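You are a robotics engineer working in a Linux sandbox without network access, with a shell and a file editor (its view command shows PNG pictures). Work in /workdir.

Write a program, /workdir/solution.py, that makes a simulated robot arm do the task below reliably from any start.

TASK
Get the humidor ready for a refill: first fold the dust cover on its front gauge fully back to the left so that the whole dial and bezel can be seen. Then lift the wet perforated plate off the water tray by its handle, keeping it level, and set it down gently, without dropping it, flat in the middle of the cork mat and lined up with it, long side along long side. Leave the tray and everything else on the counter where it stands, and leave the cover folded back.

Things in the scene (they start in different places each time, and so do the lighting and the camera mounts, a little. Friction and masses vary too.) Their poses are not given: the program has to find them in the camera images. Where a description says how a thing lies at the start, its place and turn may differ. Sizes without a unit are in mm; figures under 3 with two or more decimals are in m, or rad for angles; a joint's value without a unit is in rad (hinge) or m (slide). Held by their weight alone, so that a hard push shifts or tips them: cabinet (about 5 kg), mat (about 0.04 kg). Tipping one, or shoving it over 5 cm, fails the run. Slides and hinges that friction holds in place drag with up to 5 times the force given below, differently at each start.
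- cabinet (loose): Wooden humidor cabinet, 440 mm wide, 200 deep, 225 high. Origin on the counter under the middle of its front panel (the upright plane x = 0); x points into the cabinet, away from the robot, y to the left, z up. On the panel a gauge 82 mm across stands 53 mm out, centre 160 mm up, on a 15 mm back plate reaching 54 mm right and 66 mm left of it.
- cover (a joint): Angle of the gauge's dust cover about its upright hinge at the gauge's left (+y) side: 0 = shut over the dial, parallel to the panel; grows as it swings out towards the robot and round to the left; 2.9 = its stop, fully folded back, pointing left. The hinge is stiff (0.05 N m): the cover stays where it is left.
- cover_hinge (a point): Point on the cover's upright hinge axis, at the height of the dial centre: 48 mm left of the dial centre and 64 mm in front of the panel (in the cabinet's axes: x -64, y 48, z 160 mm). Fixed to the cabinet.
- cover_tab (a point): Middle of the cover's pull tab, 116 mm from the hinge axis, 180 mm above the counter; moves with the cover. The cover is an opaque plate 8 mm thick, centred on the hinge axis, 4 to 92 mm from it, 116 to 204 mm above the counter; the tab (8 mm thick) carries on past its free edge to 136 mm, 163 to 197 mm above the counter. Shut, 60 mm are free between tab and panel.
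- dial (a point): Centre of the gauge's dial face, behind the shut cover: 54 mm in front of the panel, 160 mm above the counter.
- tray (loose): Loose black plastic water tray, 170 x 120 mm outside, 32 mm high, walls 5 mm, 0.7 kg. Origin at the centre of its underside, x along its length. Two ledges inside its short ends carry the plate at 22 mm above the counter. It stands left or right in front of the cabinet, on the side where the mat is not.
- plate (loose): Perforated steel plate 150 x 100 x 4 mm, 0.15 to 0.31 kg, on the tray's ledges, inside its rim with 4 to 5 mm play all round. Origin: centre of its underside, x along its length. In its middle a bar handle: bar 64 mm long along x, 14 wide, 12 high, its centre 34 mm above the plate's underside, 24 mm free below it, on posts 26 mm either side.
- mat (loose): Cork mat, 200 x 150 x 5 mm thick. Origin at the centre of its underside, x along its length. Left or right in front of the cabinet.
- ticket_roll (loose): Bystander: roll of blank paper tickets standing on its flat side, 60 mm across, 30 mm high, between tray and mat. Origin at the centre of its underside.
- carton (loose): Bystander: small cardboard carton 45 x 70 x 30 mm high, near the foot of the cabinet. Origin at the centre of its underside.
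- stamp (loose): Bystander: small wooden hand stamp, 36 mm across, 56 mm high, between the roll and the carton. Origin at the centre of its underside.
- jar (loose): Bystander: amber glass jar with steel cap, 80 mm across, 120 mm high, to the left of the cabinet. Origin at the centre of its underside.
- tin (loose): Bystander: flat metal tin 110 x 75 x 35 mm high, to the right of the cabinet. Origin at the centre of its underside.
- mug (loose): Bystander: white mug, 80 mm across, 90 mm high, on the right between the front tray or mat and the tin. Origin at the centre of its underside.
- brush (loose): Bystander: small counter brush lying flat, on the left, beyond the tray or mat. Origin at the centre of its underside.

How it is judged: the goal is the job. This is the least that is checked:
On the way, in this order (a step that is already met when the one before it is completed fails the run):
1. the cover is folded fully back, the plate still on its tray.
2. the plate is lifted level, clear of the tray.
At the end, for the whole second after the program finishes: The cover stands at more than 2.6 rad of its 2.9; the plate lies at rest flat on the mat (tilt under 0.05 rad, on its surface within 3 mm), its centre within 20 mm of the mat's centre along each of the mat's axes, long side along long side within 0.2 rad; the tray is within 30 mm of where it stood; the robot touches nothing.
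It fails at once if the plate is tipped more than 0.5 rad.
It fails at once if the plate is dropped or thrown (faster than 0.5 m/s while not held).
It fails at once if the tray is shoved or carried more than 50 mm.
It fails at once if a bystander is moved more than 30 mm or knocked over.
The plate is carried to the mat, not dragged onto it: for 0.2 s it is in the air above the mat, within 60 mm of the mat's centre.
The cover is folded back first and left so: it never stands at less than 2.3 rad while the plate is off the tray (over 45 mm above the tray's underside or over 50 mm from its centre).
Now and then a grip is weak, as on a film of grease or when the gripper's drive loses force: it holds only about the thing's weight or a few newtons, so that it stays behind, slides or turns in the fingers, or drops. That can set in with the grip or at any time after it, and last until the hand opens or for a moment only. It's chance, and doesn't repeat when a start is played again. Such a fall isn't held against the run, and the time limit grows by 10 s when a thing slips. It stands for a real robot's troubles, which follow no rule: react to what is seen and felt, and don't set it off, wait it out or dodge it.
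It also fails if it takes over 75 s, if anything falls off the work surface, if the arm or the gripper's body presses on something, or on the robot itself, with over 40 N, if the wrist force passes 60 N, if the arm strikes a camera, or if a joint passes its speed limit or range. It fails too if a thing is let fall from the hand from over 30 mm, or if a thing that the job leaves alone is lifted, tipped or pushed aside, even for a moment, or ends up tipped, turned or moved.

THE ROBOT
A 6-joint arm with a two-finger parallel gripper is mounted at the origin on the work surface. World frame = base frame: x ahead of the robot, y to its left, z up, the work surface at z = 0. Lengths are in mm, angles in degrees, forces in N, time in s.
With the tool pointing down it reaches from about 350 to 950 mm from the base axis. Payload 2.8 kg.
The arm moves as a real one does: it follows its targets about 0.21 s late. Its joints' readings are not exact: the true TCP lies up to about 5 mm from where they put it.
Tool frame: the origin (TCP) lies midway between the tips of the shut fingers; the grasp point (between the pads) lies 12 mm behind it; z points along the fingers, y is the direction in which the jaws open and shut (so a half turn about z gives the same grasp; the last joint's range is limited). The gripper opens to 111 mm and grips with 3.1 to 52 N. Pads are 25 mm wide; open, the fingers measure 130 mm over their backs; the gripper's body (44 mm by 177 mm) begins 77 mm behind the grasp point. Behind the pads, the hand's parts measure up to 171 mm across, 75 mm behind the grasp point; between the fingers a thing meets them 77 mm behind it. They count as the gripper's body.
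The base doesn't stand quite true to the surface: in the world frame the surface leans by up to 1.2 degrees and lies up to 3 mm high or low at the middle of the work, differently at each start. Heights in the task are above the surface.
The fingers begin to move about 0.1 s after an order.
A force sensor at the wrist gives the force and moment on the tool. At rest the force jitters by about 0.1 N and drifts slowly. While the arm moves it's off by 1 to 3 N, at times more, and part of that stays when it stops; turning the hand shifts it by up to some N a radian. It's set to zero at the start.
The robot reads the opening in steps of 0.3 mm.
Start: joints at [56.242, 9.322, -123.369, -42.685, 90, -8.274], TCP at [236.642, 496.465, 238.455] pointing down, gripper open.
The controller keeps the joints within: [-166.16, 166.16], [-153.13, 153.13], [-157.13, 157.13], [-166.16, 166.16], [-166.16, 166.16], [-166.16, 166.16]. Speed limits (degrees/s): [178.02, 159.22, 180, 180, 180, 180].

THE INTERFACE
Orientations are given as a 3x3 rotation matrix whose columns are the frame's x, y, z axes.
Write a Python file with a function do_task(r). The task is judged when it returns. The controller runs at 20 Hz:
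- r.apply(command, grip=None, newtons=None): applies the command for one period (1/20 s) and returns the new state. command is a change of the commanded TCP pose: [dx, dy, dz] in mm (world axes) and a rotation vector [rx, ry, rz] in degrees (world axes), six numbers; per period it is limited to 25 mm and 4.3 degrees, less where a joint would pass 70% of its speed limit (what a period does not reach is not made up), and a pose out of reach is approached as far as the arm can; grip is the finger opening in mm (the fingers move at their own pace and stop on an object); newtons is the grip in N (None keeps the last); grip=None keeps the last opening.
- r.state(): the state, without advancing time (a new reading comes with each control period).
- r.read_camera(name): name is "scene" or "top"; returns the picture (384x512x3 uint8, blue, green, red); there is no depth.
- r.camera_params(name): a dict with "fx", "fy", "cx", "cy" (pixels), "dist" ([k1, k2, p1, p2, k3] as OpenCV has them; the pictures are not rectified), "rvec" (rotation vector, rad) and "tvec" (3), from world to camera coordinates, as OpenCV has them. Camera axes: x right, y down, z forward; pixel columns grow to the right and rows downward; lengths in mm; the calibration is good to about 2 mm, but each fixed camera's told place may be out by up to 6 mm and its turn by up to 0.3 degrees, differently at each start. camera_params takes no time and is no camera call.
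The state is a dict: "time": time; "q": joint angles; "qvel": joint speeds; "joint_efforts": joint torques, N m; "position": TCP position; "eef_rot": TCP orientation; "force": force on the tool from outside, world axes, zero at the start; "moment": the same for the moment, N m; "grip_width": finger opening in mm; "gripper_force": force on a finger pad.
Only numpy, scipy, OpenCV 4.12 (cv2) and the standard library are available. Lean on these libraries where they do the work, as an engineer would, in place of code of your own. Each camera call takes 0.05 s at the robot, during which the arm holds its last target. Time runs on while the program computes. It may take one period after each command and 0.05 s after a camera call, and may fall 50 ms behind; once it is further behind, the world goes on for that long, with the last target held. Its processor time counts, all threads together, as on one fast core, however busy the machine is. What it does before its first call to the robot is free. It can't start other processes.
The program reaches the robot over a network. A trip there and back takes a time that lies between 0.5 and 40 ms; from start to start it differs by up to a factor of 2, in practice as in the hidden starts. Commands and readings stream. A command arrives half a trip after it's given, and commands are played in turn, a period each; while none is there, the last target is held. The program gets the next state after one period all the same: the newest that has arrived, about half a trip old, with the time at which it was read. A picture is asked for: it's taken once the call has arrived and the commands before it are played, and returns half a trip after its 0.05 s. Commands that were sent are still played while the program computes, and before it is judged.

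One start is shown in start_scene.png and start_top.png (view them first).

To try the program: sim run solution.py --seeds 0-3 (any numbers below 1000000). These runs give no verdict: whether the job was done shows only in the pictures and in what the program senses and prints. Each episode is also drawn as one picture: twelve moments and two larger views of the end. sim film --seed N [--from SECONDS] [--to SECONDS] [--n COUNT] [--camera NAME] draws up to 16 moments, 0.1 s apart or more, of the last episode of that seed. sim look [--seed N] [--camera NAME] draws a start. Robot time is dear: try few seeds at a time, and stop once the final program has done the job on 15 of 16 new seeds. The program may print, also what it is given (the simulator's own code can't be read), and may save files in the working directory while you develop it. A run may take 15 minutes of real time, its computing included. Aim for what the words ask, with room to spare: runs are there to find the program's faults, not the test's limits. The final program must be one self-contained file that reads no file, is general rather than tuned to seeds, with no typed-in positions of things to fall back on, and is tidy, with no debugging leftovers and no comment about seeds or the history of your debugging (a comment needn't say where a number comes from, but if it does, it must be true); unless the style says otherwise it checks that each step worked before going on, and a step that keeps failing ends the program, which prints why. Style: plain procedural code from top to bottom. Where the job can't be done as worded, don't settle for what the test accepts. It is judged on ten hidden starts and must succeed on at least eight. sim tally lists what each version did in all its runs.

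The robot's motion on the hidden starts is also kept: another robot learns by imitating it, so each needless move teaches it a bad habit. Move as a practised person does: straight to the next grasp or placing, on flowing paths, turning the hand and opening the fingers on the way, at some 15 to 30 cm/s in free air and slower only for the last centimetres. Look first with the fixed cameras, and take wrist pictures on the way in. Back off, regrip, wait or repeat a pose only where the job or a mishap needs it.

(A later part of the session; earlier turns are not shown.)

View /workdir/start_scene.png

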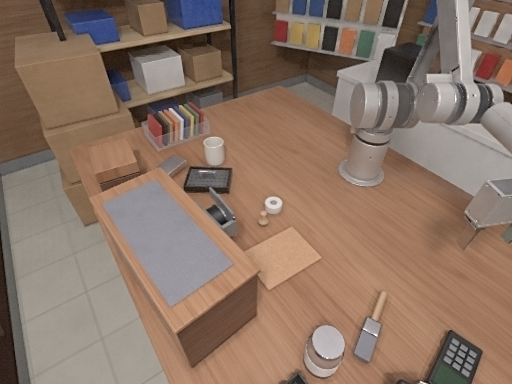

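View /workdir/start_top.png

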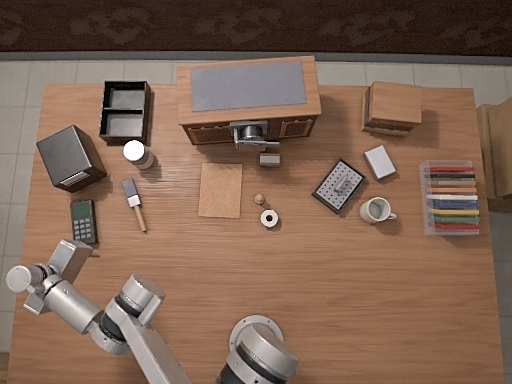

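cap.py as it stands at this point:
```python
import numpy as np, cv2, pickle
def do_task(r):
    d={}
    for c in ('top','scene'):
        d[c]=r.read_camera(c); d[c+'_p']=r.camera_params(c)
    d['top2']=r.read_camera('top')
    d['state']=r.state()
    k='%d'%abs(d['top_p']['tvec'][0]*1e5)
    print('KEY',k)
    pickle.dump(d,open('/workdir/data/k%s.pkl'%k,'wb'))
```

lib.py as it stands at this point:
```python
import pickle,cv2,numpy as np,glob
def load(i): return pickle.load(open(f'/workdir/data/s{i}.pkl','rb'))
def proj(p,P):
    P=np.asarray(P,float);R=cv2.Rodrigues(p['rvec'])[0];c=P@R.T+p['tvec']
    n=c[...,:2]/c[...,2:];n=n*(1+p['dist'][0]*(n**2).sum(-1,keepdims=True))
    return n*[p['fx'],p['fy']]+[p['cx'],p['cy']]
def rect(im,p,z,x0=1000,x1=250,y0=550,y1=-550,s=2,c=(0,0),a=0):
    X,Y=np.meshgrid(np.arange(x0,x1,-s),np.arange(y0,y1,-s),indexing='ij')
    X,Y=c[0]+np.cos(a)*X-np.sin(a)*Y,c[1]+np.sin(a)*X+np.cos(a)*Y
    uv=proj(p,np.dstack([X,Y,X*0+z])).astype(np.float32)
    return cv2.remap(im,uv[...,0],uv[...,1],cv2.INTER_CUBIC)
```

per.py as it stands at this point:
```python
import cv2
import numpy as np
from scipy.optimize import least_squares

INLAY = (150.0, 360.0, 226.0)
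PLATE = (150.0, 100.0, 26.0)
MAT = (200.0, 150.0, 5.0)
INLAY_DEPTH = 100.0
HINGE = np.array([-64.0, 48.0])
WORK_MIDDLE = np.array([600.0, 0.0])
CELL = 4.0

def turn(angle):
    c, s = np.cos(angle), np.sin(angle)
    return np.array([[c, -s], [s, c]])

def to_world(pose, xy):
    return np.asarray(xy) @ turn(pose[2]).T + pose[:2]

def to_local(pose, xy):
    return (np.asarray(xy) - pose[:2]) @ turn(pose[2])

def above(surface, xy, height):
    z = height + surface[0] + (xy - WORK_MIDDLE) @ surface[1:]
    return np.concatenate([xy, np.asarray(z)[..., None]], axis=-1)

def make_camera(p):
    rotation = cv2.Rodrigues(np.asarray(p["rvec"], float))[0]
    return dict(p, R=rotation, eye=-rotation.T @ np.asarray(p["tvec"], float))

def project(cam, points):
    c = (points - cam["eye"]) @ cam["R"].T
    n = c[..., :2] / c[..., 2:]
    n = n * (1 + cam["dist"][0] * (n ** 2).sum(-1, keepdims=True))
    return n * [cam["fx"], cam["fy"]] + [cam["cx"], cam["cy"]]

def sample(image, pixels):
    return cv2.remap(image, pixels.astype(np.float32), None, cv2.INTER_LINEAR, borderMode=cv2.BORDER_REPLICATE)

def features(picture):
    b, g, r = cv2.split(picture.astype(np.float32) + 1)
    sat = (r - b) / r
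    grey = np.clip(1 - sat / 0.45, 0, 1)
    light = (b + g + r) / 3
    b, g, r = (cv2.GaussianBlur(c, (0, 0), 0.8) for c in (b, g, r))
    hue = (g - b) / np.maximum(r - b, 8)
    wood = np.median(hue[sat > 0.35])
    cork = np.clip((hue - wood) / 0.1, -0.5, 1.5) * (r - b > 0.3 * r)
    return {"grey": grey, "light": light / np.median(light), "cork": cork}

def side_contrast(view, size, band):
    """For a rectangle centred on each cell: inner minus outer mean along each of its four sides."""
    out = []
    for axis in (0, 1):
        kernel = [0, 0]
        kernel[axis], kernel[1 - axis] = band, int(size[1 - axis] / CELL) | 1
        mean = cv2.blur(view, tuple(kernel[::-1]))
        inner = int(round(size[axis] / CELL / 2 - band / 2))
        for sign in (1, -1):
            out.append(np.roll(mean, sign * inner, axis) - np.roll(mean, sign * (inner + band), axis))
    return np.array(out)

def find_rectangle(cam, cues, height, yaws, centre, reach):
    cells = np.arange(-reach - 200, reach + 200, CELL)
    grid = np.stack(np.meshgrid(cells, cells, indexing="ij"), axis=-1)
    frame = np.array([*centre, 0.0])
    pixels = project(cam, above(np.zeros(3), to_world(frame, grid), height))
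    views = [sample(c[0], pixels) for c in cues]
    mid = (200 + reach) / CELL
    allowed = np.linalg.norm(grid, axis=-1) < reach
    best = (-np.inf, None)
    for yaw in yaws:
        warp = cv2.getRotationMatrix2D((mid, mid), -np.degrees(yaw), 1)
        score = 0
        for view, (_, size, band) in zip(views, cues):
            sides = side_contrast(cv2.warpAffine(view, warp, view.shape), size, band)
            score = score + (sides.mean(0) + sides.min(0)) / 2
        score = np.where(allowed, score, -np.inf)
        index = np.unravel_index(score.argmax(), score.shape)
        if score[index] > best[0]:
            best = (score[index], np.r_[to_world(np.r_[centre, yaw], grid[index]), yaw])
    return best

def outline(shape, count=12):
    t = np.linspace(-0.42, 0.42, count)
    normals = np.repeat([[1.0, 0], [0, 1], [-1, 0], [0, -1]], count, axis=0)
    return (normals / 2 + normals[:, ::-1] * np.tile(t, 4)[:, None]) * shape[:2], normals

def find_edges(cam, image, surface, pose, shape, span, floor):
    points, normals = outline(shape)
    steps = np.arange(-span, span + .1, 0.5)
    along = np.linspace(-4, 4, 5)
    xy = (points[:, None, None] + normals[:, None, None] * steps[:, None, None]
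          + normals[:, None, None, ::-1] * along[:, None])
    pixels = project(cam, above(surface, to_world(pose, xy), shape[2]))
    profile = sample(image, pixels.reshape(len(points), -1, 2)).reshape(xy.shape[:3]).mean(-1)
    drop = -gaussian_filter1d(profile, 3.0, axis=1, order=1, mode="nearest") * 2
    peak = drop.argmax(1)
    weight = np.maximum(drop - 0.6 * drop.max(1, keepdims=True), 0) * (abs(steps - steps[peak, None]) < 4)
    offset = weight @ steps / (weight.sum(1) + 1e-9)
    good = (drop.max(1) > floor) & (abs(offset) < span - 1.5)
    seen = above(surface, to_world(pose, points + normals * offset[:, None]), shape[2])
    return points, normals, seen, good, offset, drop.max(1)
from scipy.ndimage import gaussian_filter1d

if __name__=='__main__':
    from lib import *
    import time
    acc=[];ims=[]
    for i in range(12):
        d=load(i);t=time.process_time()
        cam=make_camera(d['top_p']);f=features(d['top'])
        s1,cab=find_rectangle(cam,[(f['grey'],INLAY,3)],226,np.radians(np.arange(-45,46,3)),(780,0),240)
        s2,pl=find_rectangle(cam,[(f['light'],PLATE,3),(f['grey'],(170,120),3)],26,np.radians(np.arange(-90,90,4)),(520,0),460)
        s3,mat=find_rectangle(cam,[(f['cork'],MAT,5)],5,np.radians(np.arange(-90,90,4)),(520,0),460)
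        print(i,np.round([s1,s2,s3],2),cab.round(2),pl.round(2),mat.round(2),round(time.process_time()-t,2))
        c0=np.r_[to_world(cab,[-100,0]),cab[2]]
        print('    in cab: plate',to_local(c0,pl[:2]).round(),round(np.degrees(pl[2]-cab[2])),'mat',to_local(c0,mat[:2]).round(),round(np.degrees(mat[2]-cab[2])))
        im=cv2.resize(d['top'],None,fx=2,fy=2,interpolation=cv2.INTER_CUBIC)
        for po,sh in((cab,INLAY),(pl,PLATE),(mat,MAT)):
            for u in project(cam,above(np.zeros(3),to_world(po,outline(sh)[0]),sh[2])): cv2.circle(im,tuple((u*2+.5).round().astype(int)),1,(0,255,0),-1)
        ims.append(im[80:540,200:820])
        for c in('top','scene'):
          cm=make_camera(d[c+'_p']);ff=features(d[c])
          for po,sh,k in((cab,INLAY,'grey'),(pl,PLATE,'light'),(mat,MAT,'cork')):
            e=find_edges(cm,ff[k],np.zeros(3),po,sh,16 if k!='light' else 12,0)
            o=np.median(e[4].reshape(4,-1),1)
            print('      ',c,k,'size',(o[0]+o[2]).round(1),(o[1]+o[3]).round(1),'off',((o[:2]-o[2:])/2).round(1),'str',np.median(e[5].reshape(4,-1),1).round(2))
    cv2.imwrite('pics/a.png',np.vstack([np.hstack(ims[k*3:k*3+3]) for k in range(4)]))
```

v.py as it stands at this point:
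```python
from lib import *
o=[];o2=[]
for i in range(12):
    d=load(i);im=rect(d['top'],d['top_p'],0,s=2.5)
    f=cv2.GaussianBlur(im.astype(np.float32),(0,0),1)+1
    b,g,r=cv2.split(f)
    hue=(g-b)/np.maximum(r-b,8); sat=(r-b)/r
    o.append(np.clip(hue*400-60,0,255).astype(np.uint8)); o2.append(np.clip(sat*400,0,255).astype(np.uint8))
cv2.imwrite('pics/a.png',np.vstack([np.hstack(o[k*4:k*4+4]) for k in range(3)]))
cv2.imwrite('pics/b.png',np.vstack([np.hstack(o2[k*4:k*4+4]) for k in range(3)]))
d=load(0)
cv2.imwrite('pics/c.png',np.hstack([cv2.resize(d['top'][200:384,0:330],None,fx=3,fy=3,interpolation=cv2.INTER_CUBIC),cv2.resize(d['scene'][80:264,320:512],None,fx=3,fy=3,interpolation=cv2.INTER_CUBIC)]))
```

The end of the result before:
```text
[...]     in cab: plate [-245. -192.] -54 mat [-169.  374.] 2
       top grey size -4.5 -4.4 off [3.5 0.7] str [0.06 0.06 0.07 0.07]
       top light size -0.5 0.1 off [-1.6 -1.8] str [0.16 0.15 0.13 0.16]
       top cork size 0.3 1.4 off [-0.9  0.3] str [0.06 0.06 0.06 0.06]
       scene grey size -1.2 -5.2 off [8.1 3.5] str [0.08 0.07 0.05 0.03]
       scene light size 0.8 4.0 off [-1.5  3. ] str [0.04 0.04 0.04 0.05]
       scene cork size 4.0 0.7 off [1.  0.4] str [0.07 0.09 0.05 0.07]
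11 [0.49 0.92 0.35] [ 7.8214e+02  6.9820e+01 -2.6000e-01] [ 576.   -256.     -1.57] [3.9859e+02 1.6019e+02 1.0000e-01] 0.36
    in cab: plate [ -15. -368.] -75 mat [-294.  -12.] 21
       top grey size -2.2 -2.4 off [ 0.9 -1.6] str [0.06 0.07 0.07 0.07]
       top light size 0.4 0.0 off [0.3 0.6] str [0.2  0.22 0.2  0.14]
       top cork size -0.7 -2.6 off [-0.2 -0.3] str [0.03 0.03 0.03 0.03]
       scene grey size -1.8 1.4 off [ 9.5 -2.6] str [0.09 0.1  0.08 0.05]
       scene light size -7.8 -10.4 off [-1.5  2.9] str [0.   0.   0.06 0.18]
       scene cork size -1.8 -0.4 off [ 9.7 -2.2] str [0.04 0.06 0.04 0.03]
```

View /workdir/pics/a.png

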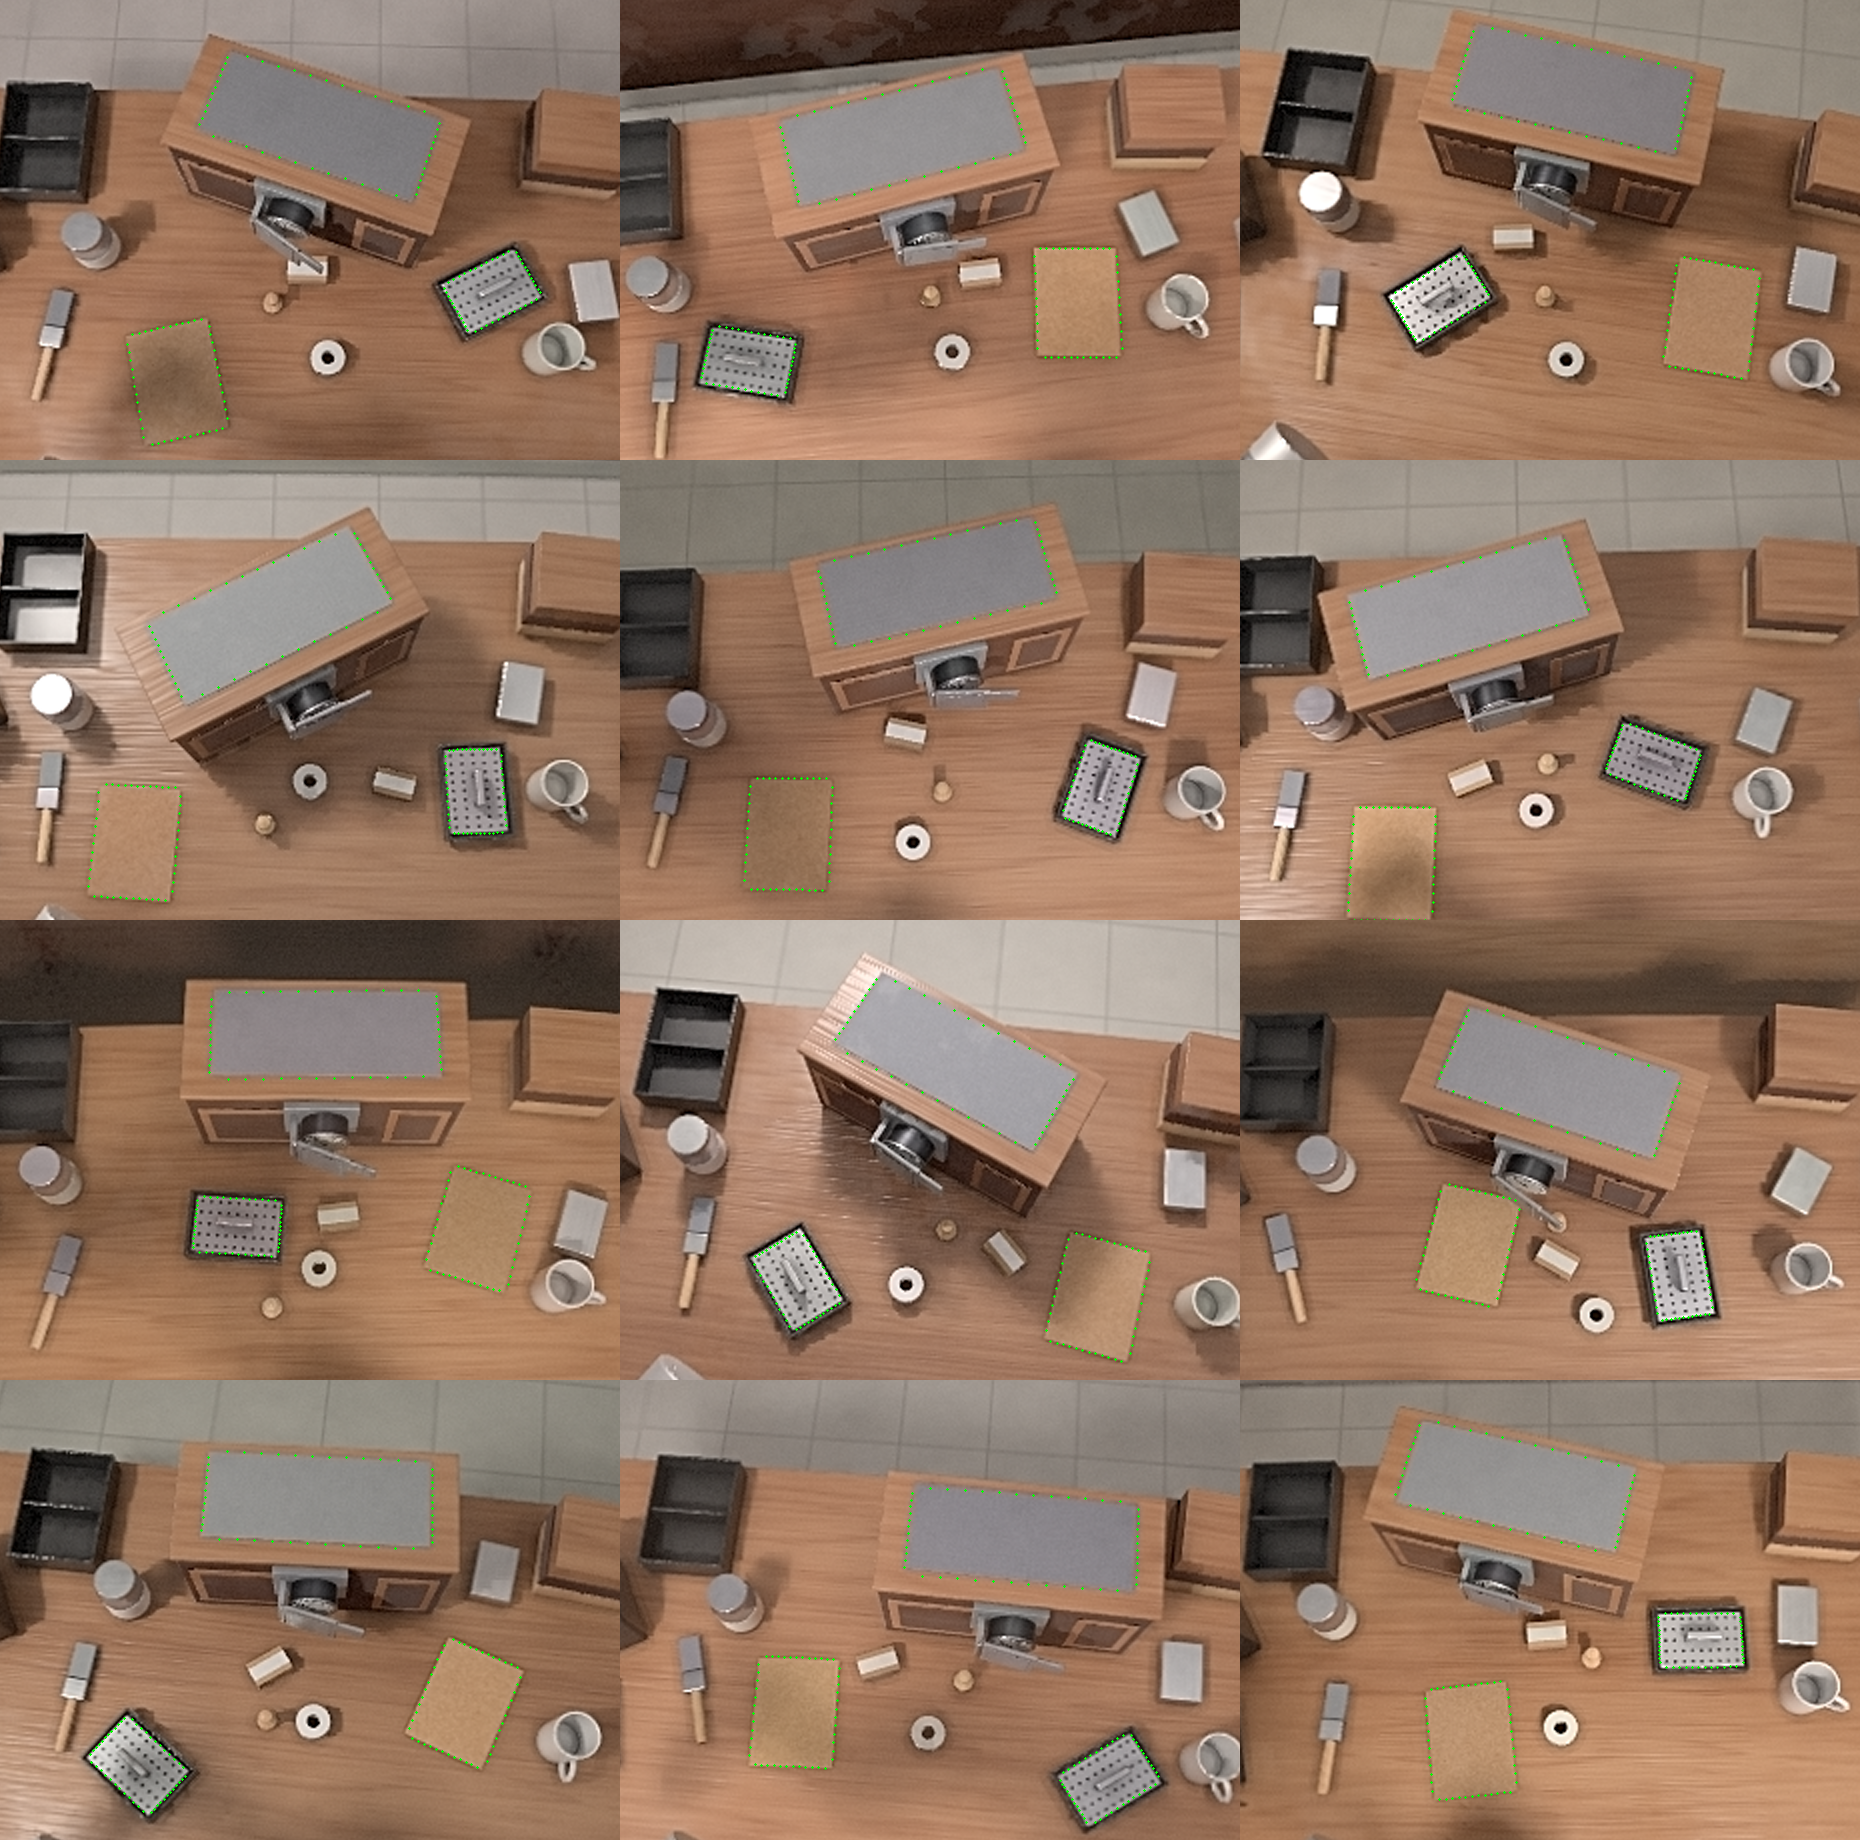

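```bash
cd /workdir; sim run cap.py --seeds 12-31 > cap.log; python3 - <<'E'
import re,os
t=open('/workdir/cap.log').read()
for s,k in re.findall(r'seed (\d+):.*?KEY (\d+)',t,re.S):
    os.rename(f'/workdir/data/k{k}.pkl',f'/workdir/data/s{s}.pkl')
E
python3 - <<'E'
s=open('/workdir/per.py').read()
s=s[:s.index('def find_edges')].replace('from scipy.optimize','from scipy.ndimage import gaussian_filter1d\nfrom scipy.optimize').replace('(150.0, 360.0, 226.0)','(149.0, 359.0, 226.0)')
s+='''
def hidden(cam, points, cabinet):
    ray = points[:, None] + (cam["eye"] - points)[:, None] * np.linspace(0, 0.4, 60)[:, None]
    x, y = np.moveaxis(to_local(cabinet, ray[..., :2]), -1, 0)
    box = (x > -15) & (x < 215) & (abs(y) < 240)
    gauge = (x > -130) & (x < 0) & (abs(y) < 95) & (ray[..., 2] > 100)
    return ((box | gauge) & (ray[..., 2] < 235)).any(1)

def find_edges(cam, image, surface, pose, shape, span):
    points, normals = outline(shape)
    steps = np.arange(-span, span + .1, 0.5)
    along = np.linspace(-4, 4, 5)
    xy = (points[:, None, None] + normals[:, None, None] * steps[:, None, None]
          + normals[:, None, None, ::-1] * along[:, None])
    pixels = project(cam, above(surface, to_world(pose, xy), shape[2]))
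    profile = sample(image, pixels.reshape(len(points), -1, 2)).reshape(xy.shape[:3]).mean(-1)
    drop = -gaussian_filter1d(profile, 3.0, axis=1, order=1, mode="nearest")
    strength = drop.max(1)
    weight = np.maximum(drop - 0.6 * strength[:, None], 0) * (abs(steps - steps[drop.argmax(1), None]) < 4)
    offset = weight @ steps / (weight.sum(1) + 1e-9)
    good = (strength > 0.4 * np.median(strength)) & (abs(offset) < span - 1.5)
    return above(surface, to_world(pose, points + normals * offset[:, None]), shape[2]), normals, good

def corrected(cam, error):
    return dict(cam, eye=cam["eye"] + error[:3], R=cam["R"] @ cv2.Rodrigues(error[3:])[0])

PRIOR = np.array(([3.0] * 3 + [0.002] * 3) * 2 + [2.0, 0.01, 0.01])
def fuse(cams, views, poses):
    things = (("grey", INLAY, 1.5), ("light", PLATE, 1.5), ("cork", MAT, 3.0))
    def unpack(x):
        e = x[:15] * PRIOR
        return [corrected(cams[0], e[:6]), corrected(cams[1], e[6:12])], e[12:], x[15:].reshape(3, 3) * [1, 1, .01]
    x = np.r_[np.zeros(15), (poses * np.array([1, 1, 100])).ravel()]
    for span in (20, 9, 6):
        now, surface, poses = unpack(x)
        marks = []
        for c in (0, 1):
            for k, (cue, shape, noise) in enumerate(things):
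                if span==20 and c==1 and k==1: continue
                seen, normals, good = find_edges(now[c], views[c][cue], surface, poses[k], shape, span if c else min(span,8))
                if k and c:
                    good &= ~hidden(now[c], seen, cabinet_pose(poses[0]))
                marks.append((c, k, (seen[good] - now[c]["eye"]) @ now[c]["R"].T, normals[good]))
        def residuals(x):
            now, surface, poses = unpack(x)
            out = [x[:15]]
            for c, k, rays, normals in marks:
                _, shape, noise = things[k]
                eye, rays = now[c]["eye"], rays @ now[c]["R"]
                drop = above(surface, eye[:2], shape[2])[2] - eye[2]
                xy = eye[:2] + rays[:, :2] * (drop / (rays[:, 2] - rays[:, :2] @ surface[1:]))[:, None]
                miss = (to_local(poses[k], xy) * normals).sum(1) - abs(normals) @ shape[:2] / 2
                out.append(np.arcsinh(miss) / (noise * (1 + c)))
            return np.concatenate(out)
        fit = least_squares(residuals, x, method="lm", max_nfev=150, xtol=1e-5, ftol=1e-3); x=fit.x
    fuse.fit=fit
    return unpack(x)

def cabinet_pose(inlay):
    return np.r_[to_world(inlay, [-INLAY_DEPTH, 0]), inlay[2]]

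def cover_direction(angle):
    return np.stack([-np.sin(angle), -np.cos(angle)], axis=-1)

def find_cover(cam, view, surface, cabinet, angles):
    face = np.array([(a, z) for a in range(40, 90, 8) for z in (125, 150, 175, 200)]
                    + [(a, z) for a in range(94, 135, 4) for z in (167, 180, 195)], float)
    def grey(angles):
        xy = HINGE + cover_direction(angles)[:, None] * face[:, :1]
        return sample(view["grey"], project(cam, above(surface, to_world(cabinet, xy), face[:, 1])))
    on = grey(angles)
    contrast = on - (grey(angles - 0.17) + grey(angles + 0.17)) / 2
    score = np.minimum(on,0.7).mean(1) + np.quantile(contrast[:, 28:], 0.3, axis=1)
    return angles[score.argmax()], score.max()

if __name__=='__main__':
    from lib import *
    import time
    acc=[];acc2=[];ims=[];res=[]
    for i in range(32):
        d=load(i);t=time.process_time()
        cams=[make_camera(d[c+'_p']) for c in('top','scene')];views=[features(d[c]) for c in('top','scene')]
        cam=cams[0];f=views[0]
        s1,cab=find_rectangle(cam,[(f['grey'],INLAY,3)],226,np.radians(np.arange(-45,46,3)),(780,0),240)
        s2,pl=find_rectangle(cam,[(f['light'],PLATE,3),(f['grey'],(170,120),3)],26,np.radians(np.arange(-90,90,4)),(520,0),460)
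        s3,mat=find_rectangle(cam,[(f['cork'],MAT,5)],5,np.radians(np.arange(-90,90,4)),(520,0),460)
        p0=np.array([cab,pl,mat])
        cs,surf,P=fuse(cams,views,p0)
        c0=cabinet_pose(P[0]);a,sc=find_cover(cs[0],views[0],surf,c0,np.arange(-.1,3,.02))
        cov=np.sqrt(np.diag(np.linalg.inv(fuse.fit.jac.T@fuse.fit.jac)))
        res.append((c0,P[1],P[2],surf,a))
        print(i,np.round([s1,s2,s3,sc],2),'cover %.2f'%a,'surf',(surf*[1,57,57]).round(1),'d',(P-p0)[:,:2].round().ravel(),'pl',to_local(c0,P[1,:2]).round(),round(np.degrees(P[1,2]-c0[2])),'mat',to_local(c0,P[2,:2]).round(),round(np.degrees(P[2,2]-c0[2])),'cost %.1f t %.2f'%(fuse.fit.cost,time.process_time()-t))
        g=np.stack(np.meshgrid(np.arange(60,-160,-.4),np.arange(150,-150,-.4),indexing='ij'),-1)
        acc.append(sample(d['top'],project(cs[0],above(surf,to_world(c0,g),204))).astype(float))
        acc2.append(sample(d['top'],project(cs[0],above(surf,to_world(c0,g),225))).astype(float))
        im=cv2.resize(d['top'],None,fx=4,fy=4,interpolation=cv2.INTER_CUBIC)
        for rr,z in((0,204),(0,116),(92,204),(92,116),(136,197),(136,163)):
            u=project(cs[0],above(surf,to_world(c0,HINGE+cover_direction(a)*rr),z));cv2.circle(im,tuple((u*4+1.5).round().astype(int)),2,(0,255,0),-1)
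        u=(project(cs[0],above(surf,to_world(c0,[-64,-15]),180))*4).astype(int);ims.append(im[u[1]-110:u[1]+110,u[0]-120:u[0]+120])
    print(cov[12:].round(2)); pickle.dump(res,open('res.pkl','wb'))
    cv2.imwrite('pics/b.png',np.vstack([np.hstack(ims[k*8:k*8+8]) for k in range(4)]))
    A,B=np.mean(acc,0),np.mean(acc2,0)
    cv2.circle(A,(int((150-48)/.4),int(124/.4)),4,(0,255,0),1);cv2.line(B,(0,150),(200,150),(0,255,0))
    cv2.imwrite('pics/a.png',np.hstack([A,B]))
'''
open('/workdir/per.py','w').write(s)
E
python3 per.py
```

View /workdir/pics/a.png

View /workdir/pics/b.png

```text
0 [0.52 0.87 0.43 0.98] cover 0.40 surf [1.2 0.1 0.4] d [-3. -0. -2.  1. -2. -3.] pl [  -6. -367.] -44 mat [-346.  105.] 33 cost 9.9 t 0.56
1 [0.49 0.76 0.6  1.23] cover 0.20 surf [-2.2 -1.1  0. ] d [ 9. -6.  4. -1.  8. -3.] pl [-151.  349.] 66 mat [-192. -241.] -15 cost 10.8 t 0.55
2 [0.5  1.05 0.21 0.89] cover 0.28 surf [-0.  -0.2  0.8] d [-3. -2. -5.  1. -3. -1.] pl [-242.  157.] -43 mat [-156. -320.] 4 cost 12.0 t 0.55
3 [0.41 0.82 0.17 1.17] cover 0.10 surf [1.2 0.8 0.1] d [-1.  0.  2.  3. -1.  5.] pl [-284. -201.] -24 mat [-84. 380.] -30 cost 10.3 t 0.53
4 [0.5  0.88 0.43 1.05] cover 0.30 surf [-0.8 -0.7 -0.3] d [ 6. -0.  0. -3. -1.  2.] pl [-266. -215.] -35 mat [-211.  351.] -15 cost 11.3 t 0.52
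5 [0.51 0.71 0.47 1.06] cover 0.06 surf [ 0.3 -0.2  1. ] d [ 3.  2.  5. -1.  4. -0.] pl [-196. -237.] 52 mat [-228.  262.] -18 cost 9.8 t 0.51
6 [0.47 0.63 0.42 1.02] cover 0.42 surf [ 1.  -0.5  0.2] d [6. 2. 3. 2. 2. 1.] pl [-170.  153.] 86 mat [-167. -279.] -19 cost 6.5 t 0.53
7 [0.29 0.87 0.51 1.18] cover 0.18 surf [0.4 0.2 0.3] d [-1. -3.  1.  2. -2.  2.] pl [-314.   76.] 62 mat [ -69. -394.] 15 cost 7.6 t 0.55
8 [0.5  1.02 0.63 0.95] cover 0.36 surf [ 0.6 -0.2 -0.5] d [4. 3. 3. 2. 4. 0.] pl [ -98. -299.] 27 mat [-164.   77.] 7 cost 7.1 t 0.53
9 [0.48 0.86 0.43 1.01] cover 0.32 surf [-0.1 -0.8 -0.3] d [-0.  2. -3. -0. -2.  1.] pl [-318.  290.] 52 mat [-176. -283.] -23 cost 8.1 t 0.66
10 [0.52 0.72 0.75 1.  ] cover 0.26 surf [-1.3 -0.6  0.4] d [ 6. -3. -0. -1.  2.  1.] pl [-249. -201.] -54 mat [-186.  368.] 4 cost 10.1 t 0.65
11 [0.51 0.92 0.35 1.05] cover 0.12 surf [-0.5  0.1 -0.4] d [ 6. -3.  5. -2.  4. -1.] pl [ -22. -365.] -75 mat [-296.   -4.] 20 cost 8.4 t 0.60
12 [0.5  0.95 0.19 0.78] cover 0.16 surf [ 0.8  0.7 -0.7] d [-1. -5.  1. -3. -1. -2.] pl [-330.  231.] -65 mat [-191. -261.] -18 cost 9.7 t 0.64
13 [0.5  0.85 0.53 0.96] cover 0.10 surf [ 1.6 -0.4  0.2] d [-4. -3. -5. -1. -6. -0.] pl [-256. -250.] -71 mat [-288.  269.] -25 cost 7.4 t 0.63
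14 [0.41 0.83 0.55 1.15] cover 0.28 surf [-0.3  0.4 -0.5] d [ 0. -1. -1.  2. -3. -1.] pl [-129.  221.] 79 mat [ -88. -342.] 6 cost 9.4 t 0.62
15 [0.42 1.03 0.31 0.86] cover 0.26 surf [-1.2  0.2  1. ] d [-0. -1. -0. -3.  1. -1.] pl [-305. -270.] -69 mat [-244.  193.] -9 cost 15.8 t 0.64
16 [0.5  0.74 0.35 0.81] cover 0.28 surf [-0.9 -0.3 -0.6] d [7. 4. 5. 6. 3. 3.] pl [-128.  354.] 65 mat [-217.  -21.] -24 cost 11.7 t 0.63
17 [0.42 0.65 0.23 1.13] cover 0.14 surf [ 0.8 -0.   0.5] d [ 7. -2.  7. -1.  5. -3.] pl [-228.  240.] -49 mat [-364. -269.] -16 cost 11.1 t 0.67
18 [0.52 0.77 0.2  0.97] cover 0.42 surf [-0.3  0.8  0.1] d [-1.  1. -1.  4.  0.  0.] pl [-414.  134.] -25 mat [-170. -247.] 39 cost 12.0 t 0.52
19 [0.53 0.62 0.67 0.61] cover 0.16 surf [-0.1  0.3  0.5] d [-4. -6. -1. -1. -2. -4.] pl [-224.  271.] 5 mat [-224. -298.] 6 cost 10.2 t 0.55
20 [0.46 0.91 0.33 0.93] cover 0.22 surf [ 1.5  0.6 -0.9] d [-4. -2.  0. -1. -1.  1.] pl [-222.  129.] 95 mat [-252. -515.] 5 cost 17.5 t 0.55
21 [0.24 0.67 0.34 0.77] cover 0.30 surf [-0.4 -0.9 -0.5] d [-2. -2. -4. -4. -1. -2.] pl [-149. -194.] 47 mat [-211.  165.] 12 cost 16.2 t 0.61
22 [0.38 1.11 0.69 1.12] cover 0.24 surf [-2.2 -1.  -0.5] d [0. 1. 2. 5. 1. 1.] pl [-204.  175.] 57 mat [-155. -258.] 5 cost 14.8 t 0.66
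23 [0.37 0.88 0.75 1.12] cover 0.28 surf [ 0.2  0.3 -0.7] d [-1.  3. -2.  1. -1.  1.] pl [-236.   92.] -20 mat [-180. -353.] -6 cost 9.7 t 0.63
24 [0.53 0.7  0.39 1.1 ] cover 0.26 surf [0.2 0.7 0.9] d [ 3.  0.  6. -2.  4.  0.] pl [-138. -328.] -46 mat [-248.  110.] 20 cost 8.5 t 0.65
25 [0.35 0.99 0.14 1.02] cover 0.08 surf [-1.9 -0.9 -0.2] d [ 6. -2.  2. -3.  1.  0.] pl [-163.  -56.] 57 mat [-99. 481.] -19 cost 13.1 t 0.62
26 [0.48 0.57 0.19 0.99] cover 0.36 surf [-2.8 -0.6 -0.3] d [7. 1. 6. 2. 2. 1.] pl [-98. 386.] -70 mat [-388. -158.] -2 cost 15.0 t 0.67
27 [0.44 1.08 0.68 1.11] cover 0.40 surf [0.7 0.5 0.4] d [-5. -1. -1.  3. -2.  3.] pl [-181.  265.] -31 mat [-150. -362.] 40 cost 8.2 t 0.63
28 [0.5  1.27 0.58 0.98] cover 0.10 surf [1.  0.4 0.2] d [-0. -2.  2. -0. -2. -1.] pl [-165. -356.] 39 mat [-159.   52.] 16 cost 11.7 t 0.66
29 [0.5  0.88 0.23 1.13] cover 0.12 surf [-0.3 -0.4 -1.1] d [ 7. -2.  3. -2.  5. -0.] pl [-177. -126.] -26 mat [-206.  212.] 16 cost 11.8 t 0.65
30 [0.53 1.15 0.41 0.68] cover 0.32 surf [ 0.   0.2 -1. ] d [ 8.  2.  5. -1.  6.  6.] pl [-105. -282.] -27 mat [-198.  302.] 21 cost 10.2 t 0.64
31 [0.42 0.78 0.48 0.87] cover 0.30 surf [3.5 0.8 0.2] d [-10.  -2.  -2.  -5.  -3.   0.] pl [-278.  263.] 0 mat [-132. -296.] 12 cost 10.9 t 0.54
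[0.8  0.39 0.35 2.5  2.56 0.36 2.61 2.62 0.64 2.85 2.83 1.14]
[ WARN:0@20.291] global loadsave.cpp:1063 imwrite_ Unsupported depth image for selected encoder is fallbacked to CV_8U.
```

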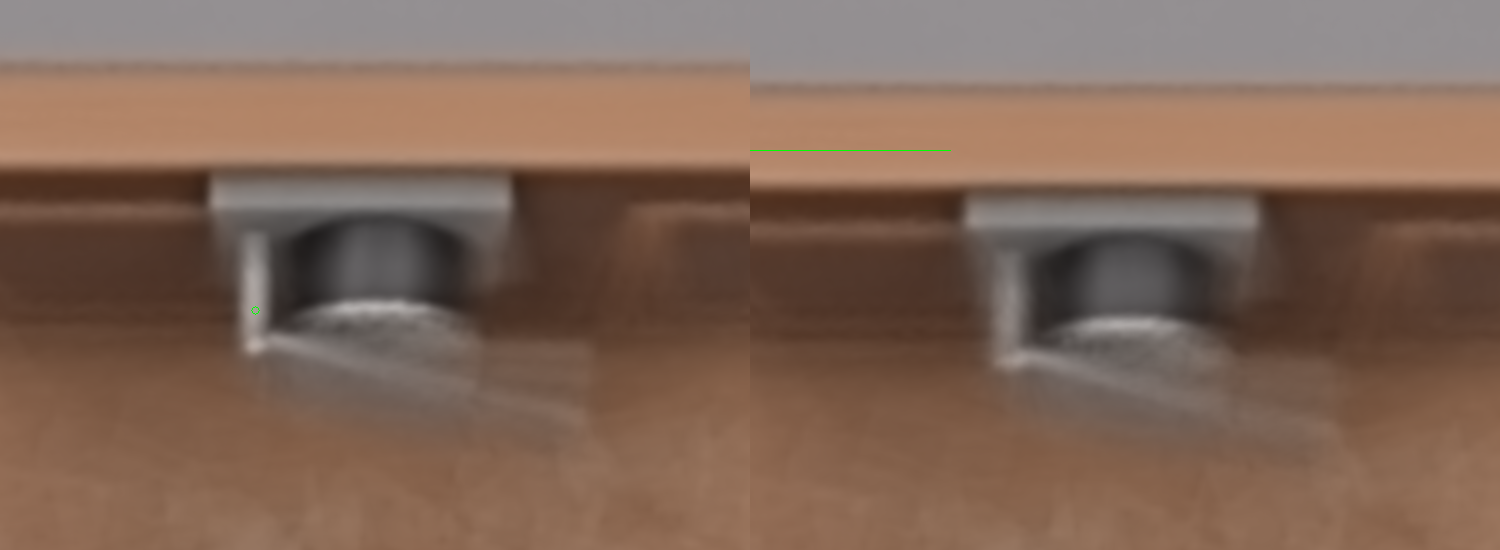

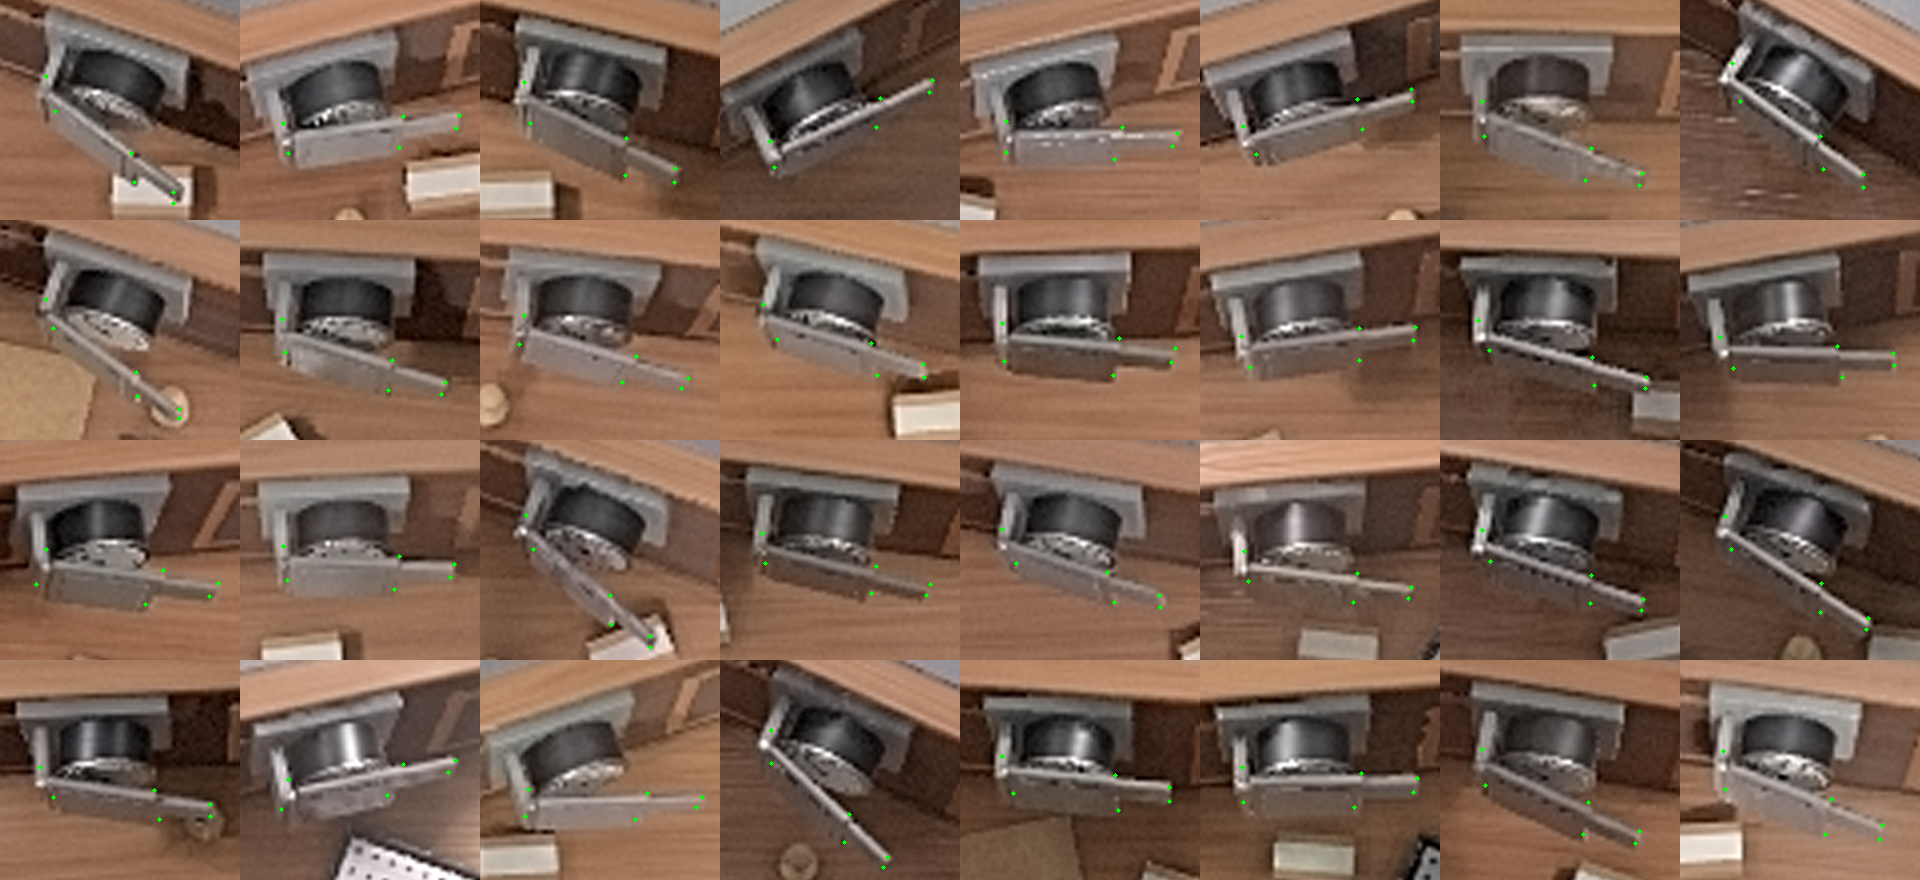

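```bash
cd /workdir; sed -i 's/INLAY_DEPTH = 100.0/INLAY_DEPTH = 112.0/' per.py; python3 per.py 2>/dev/null | cut -c1-40 | head -0; python3 per.py >/dev/null 2>&1; cat > v.py <<'E'
from lib import *
from per import *
acc=[];acc2=[]
res=pickle.load(open('res.pkl','rb'))
for i in range(32):
    d=load(i);s=d['state'];R=s['eef_rot'];p=s['position']
    # planes in tool frame: y=+-88.5 end face and x=+-22 face
    u,v=np.meshgrid(np.arange(-150,150,.6),np.arange(-400,30,.6))
    c=make_camera(d['scene_p'])
    acc.append(sample(d['scene'],project(c,p+np.dstack([u,u*0+88.5,v])@R.T)).astype(float))
    c=make_camera(d['top_p'])
    acc2.append(sample(d['top'],project(c,p+np.dstack([u*0-22,u,v])@R.T)).astype(float))
o=np.hstack([np.mean(acc,0),np.mean(acc2,0)]).astype(np.uint8)
for z in range(0,400,50):
    y=int((400-z)/.6);cv2.line(o,(0,y),(1000,y),(0,255,0));cv2.putText(o,str(z),(0,y),0,.5,(0,255,0))
cv2.imwrite('pics/c.png',o)
E
python3 v.py
```

View /workdir/pics/c.png

View /workdir/pics/b.png

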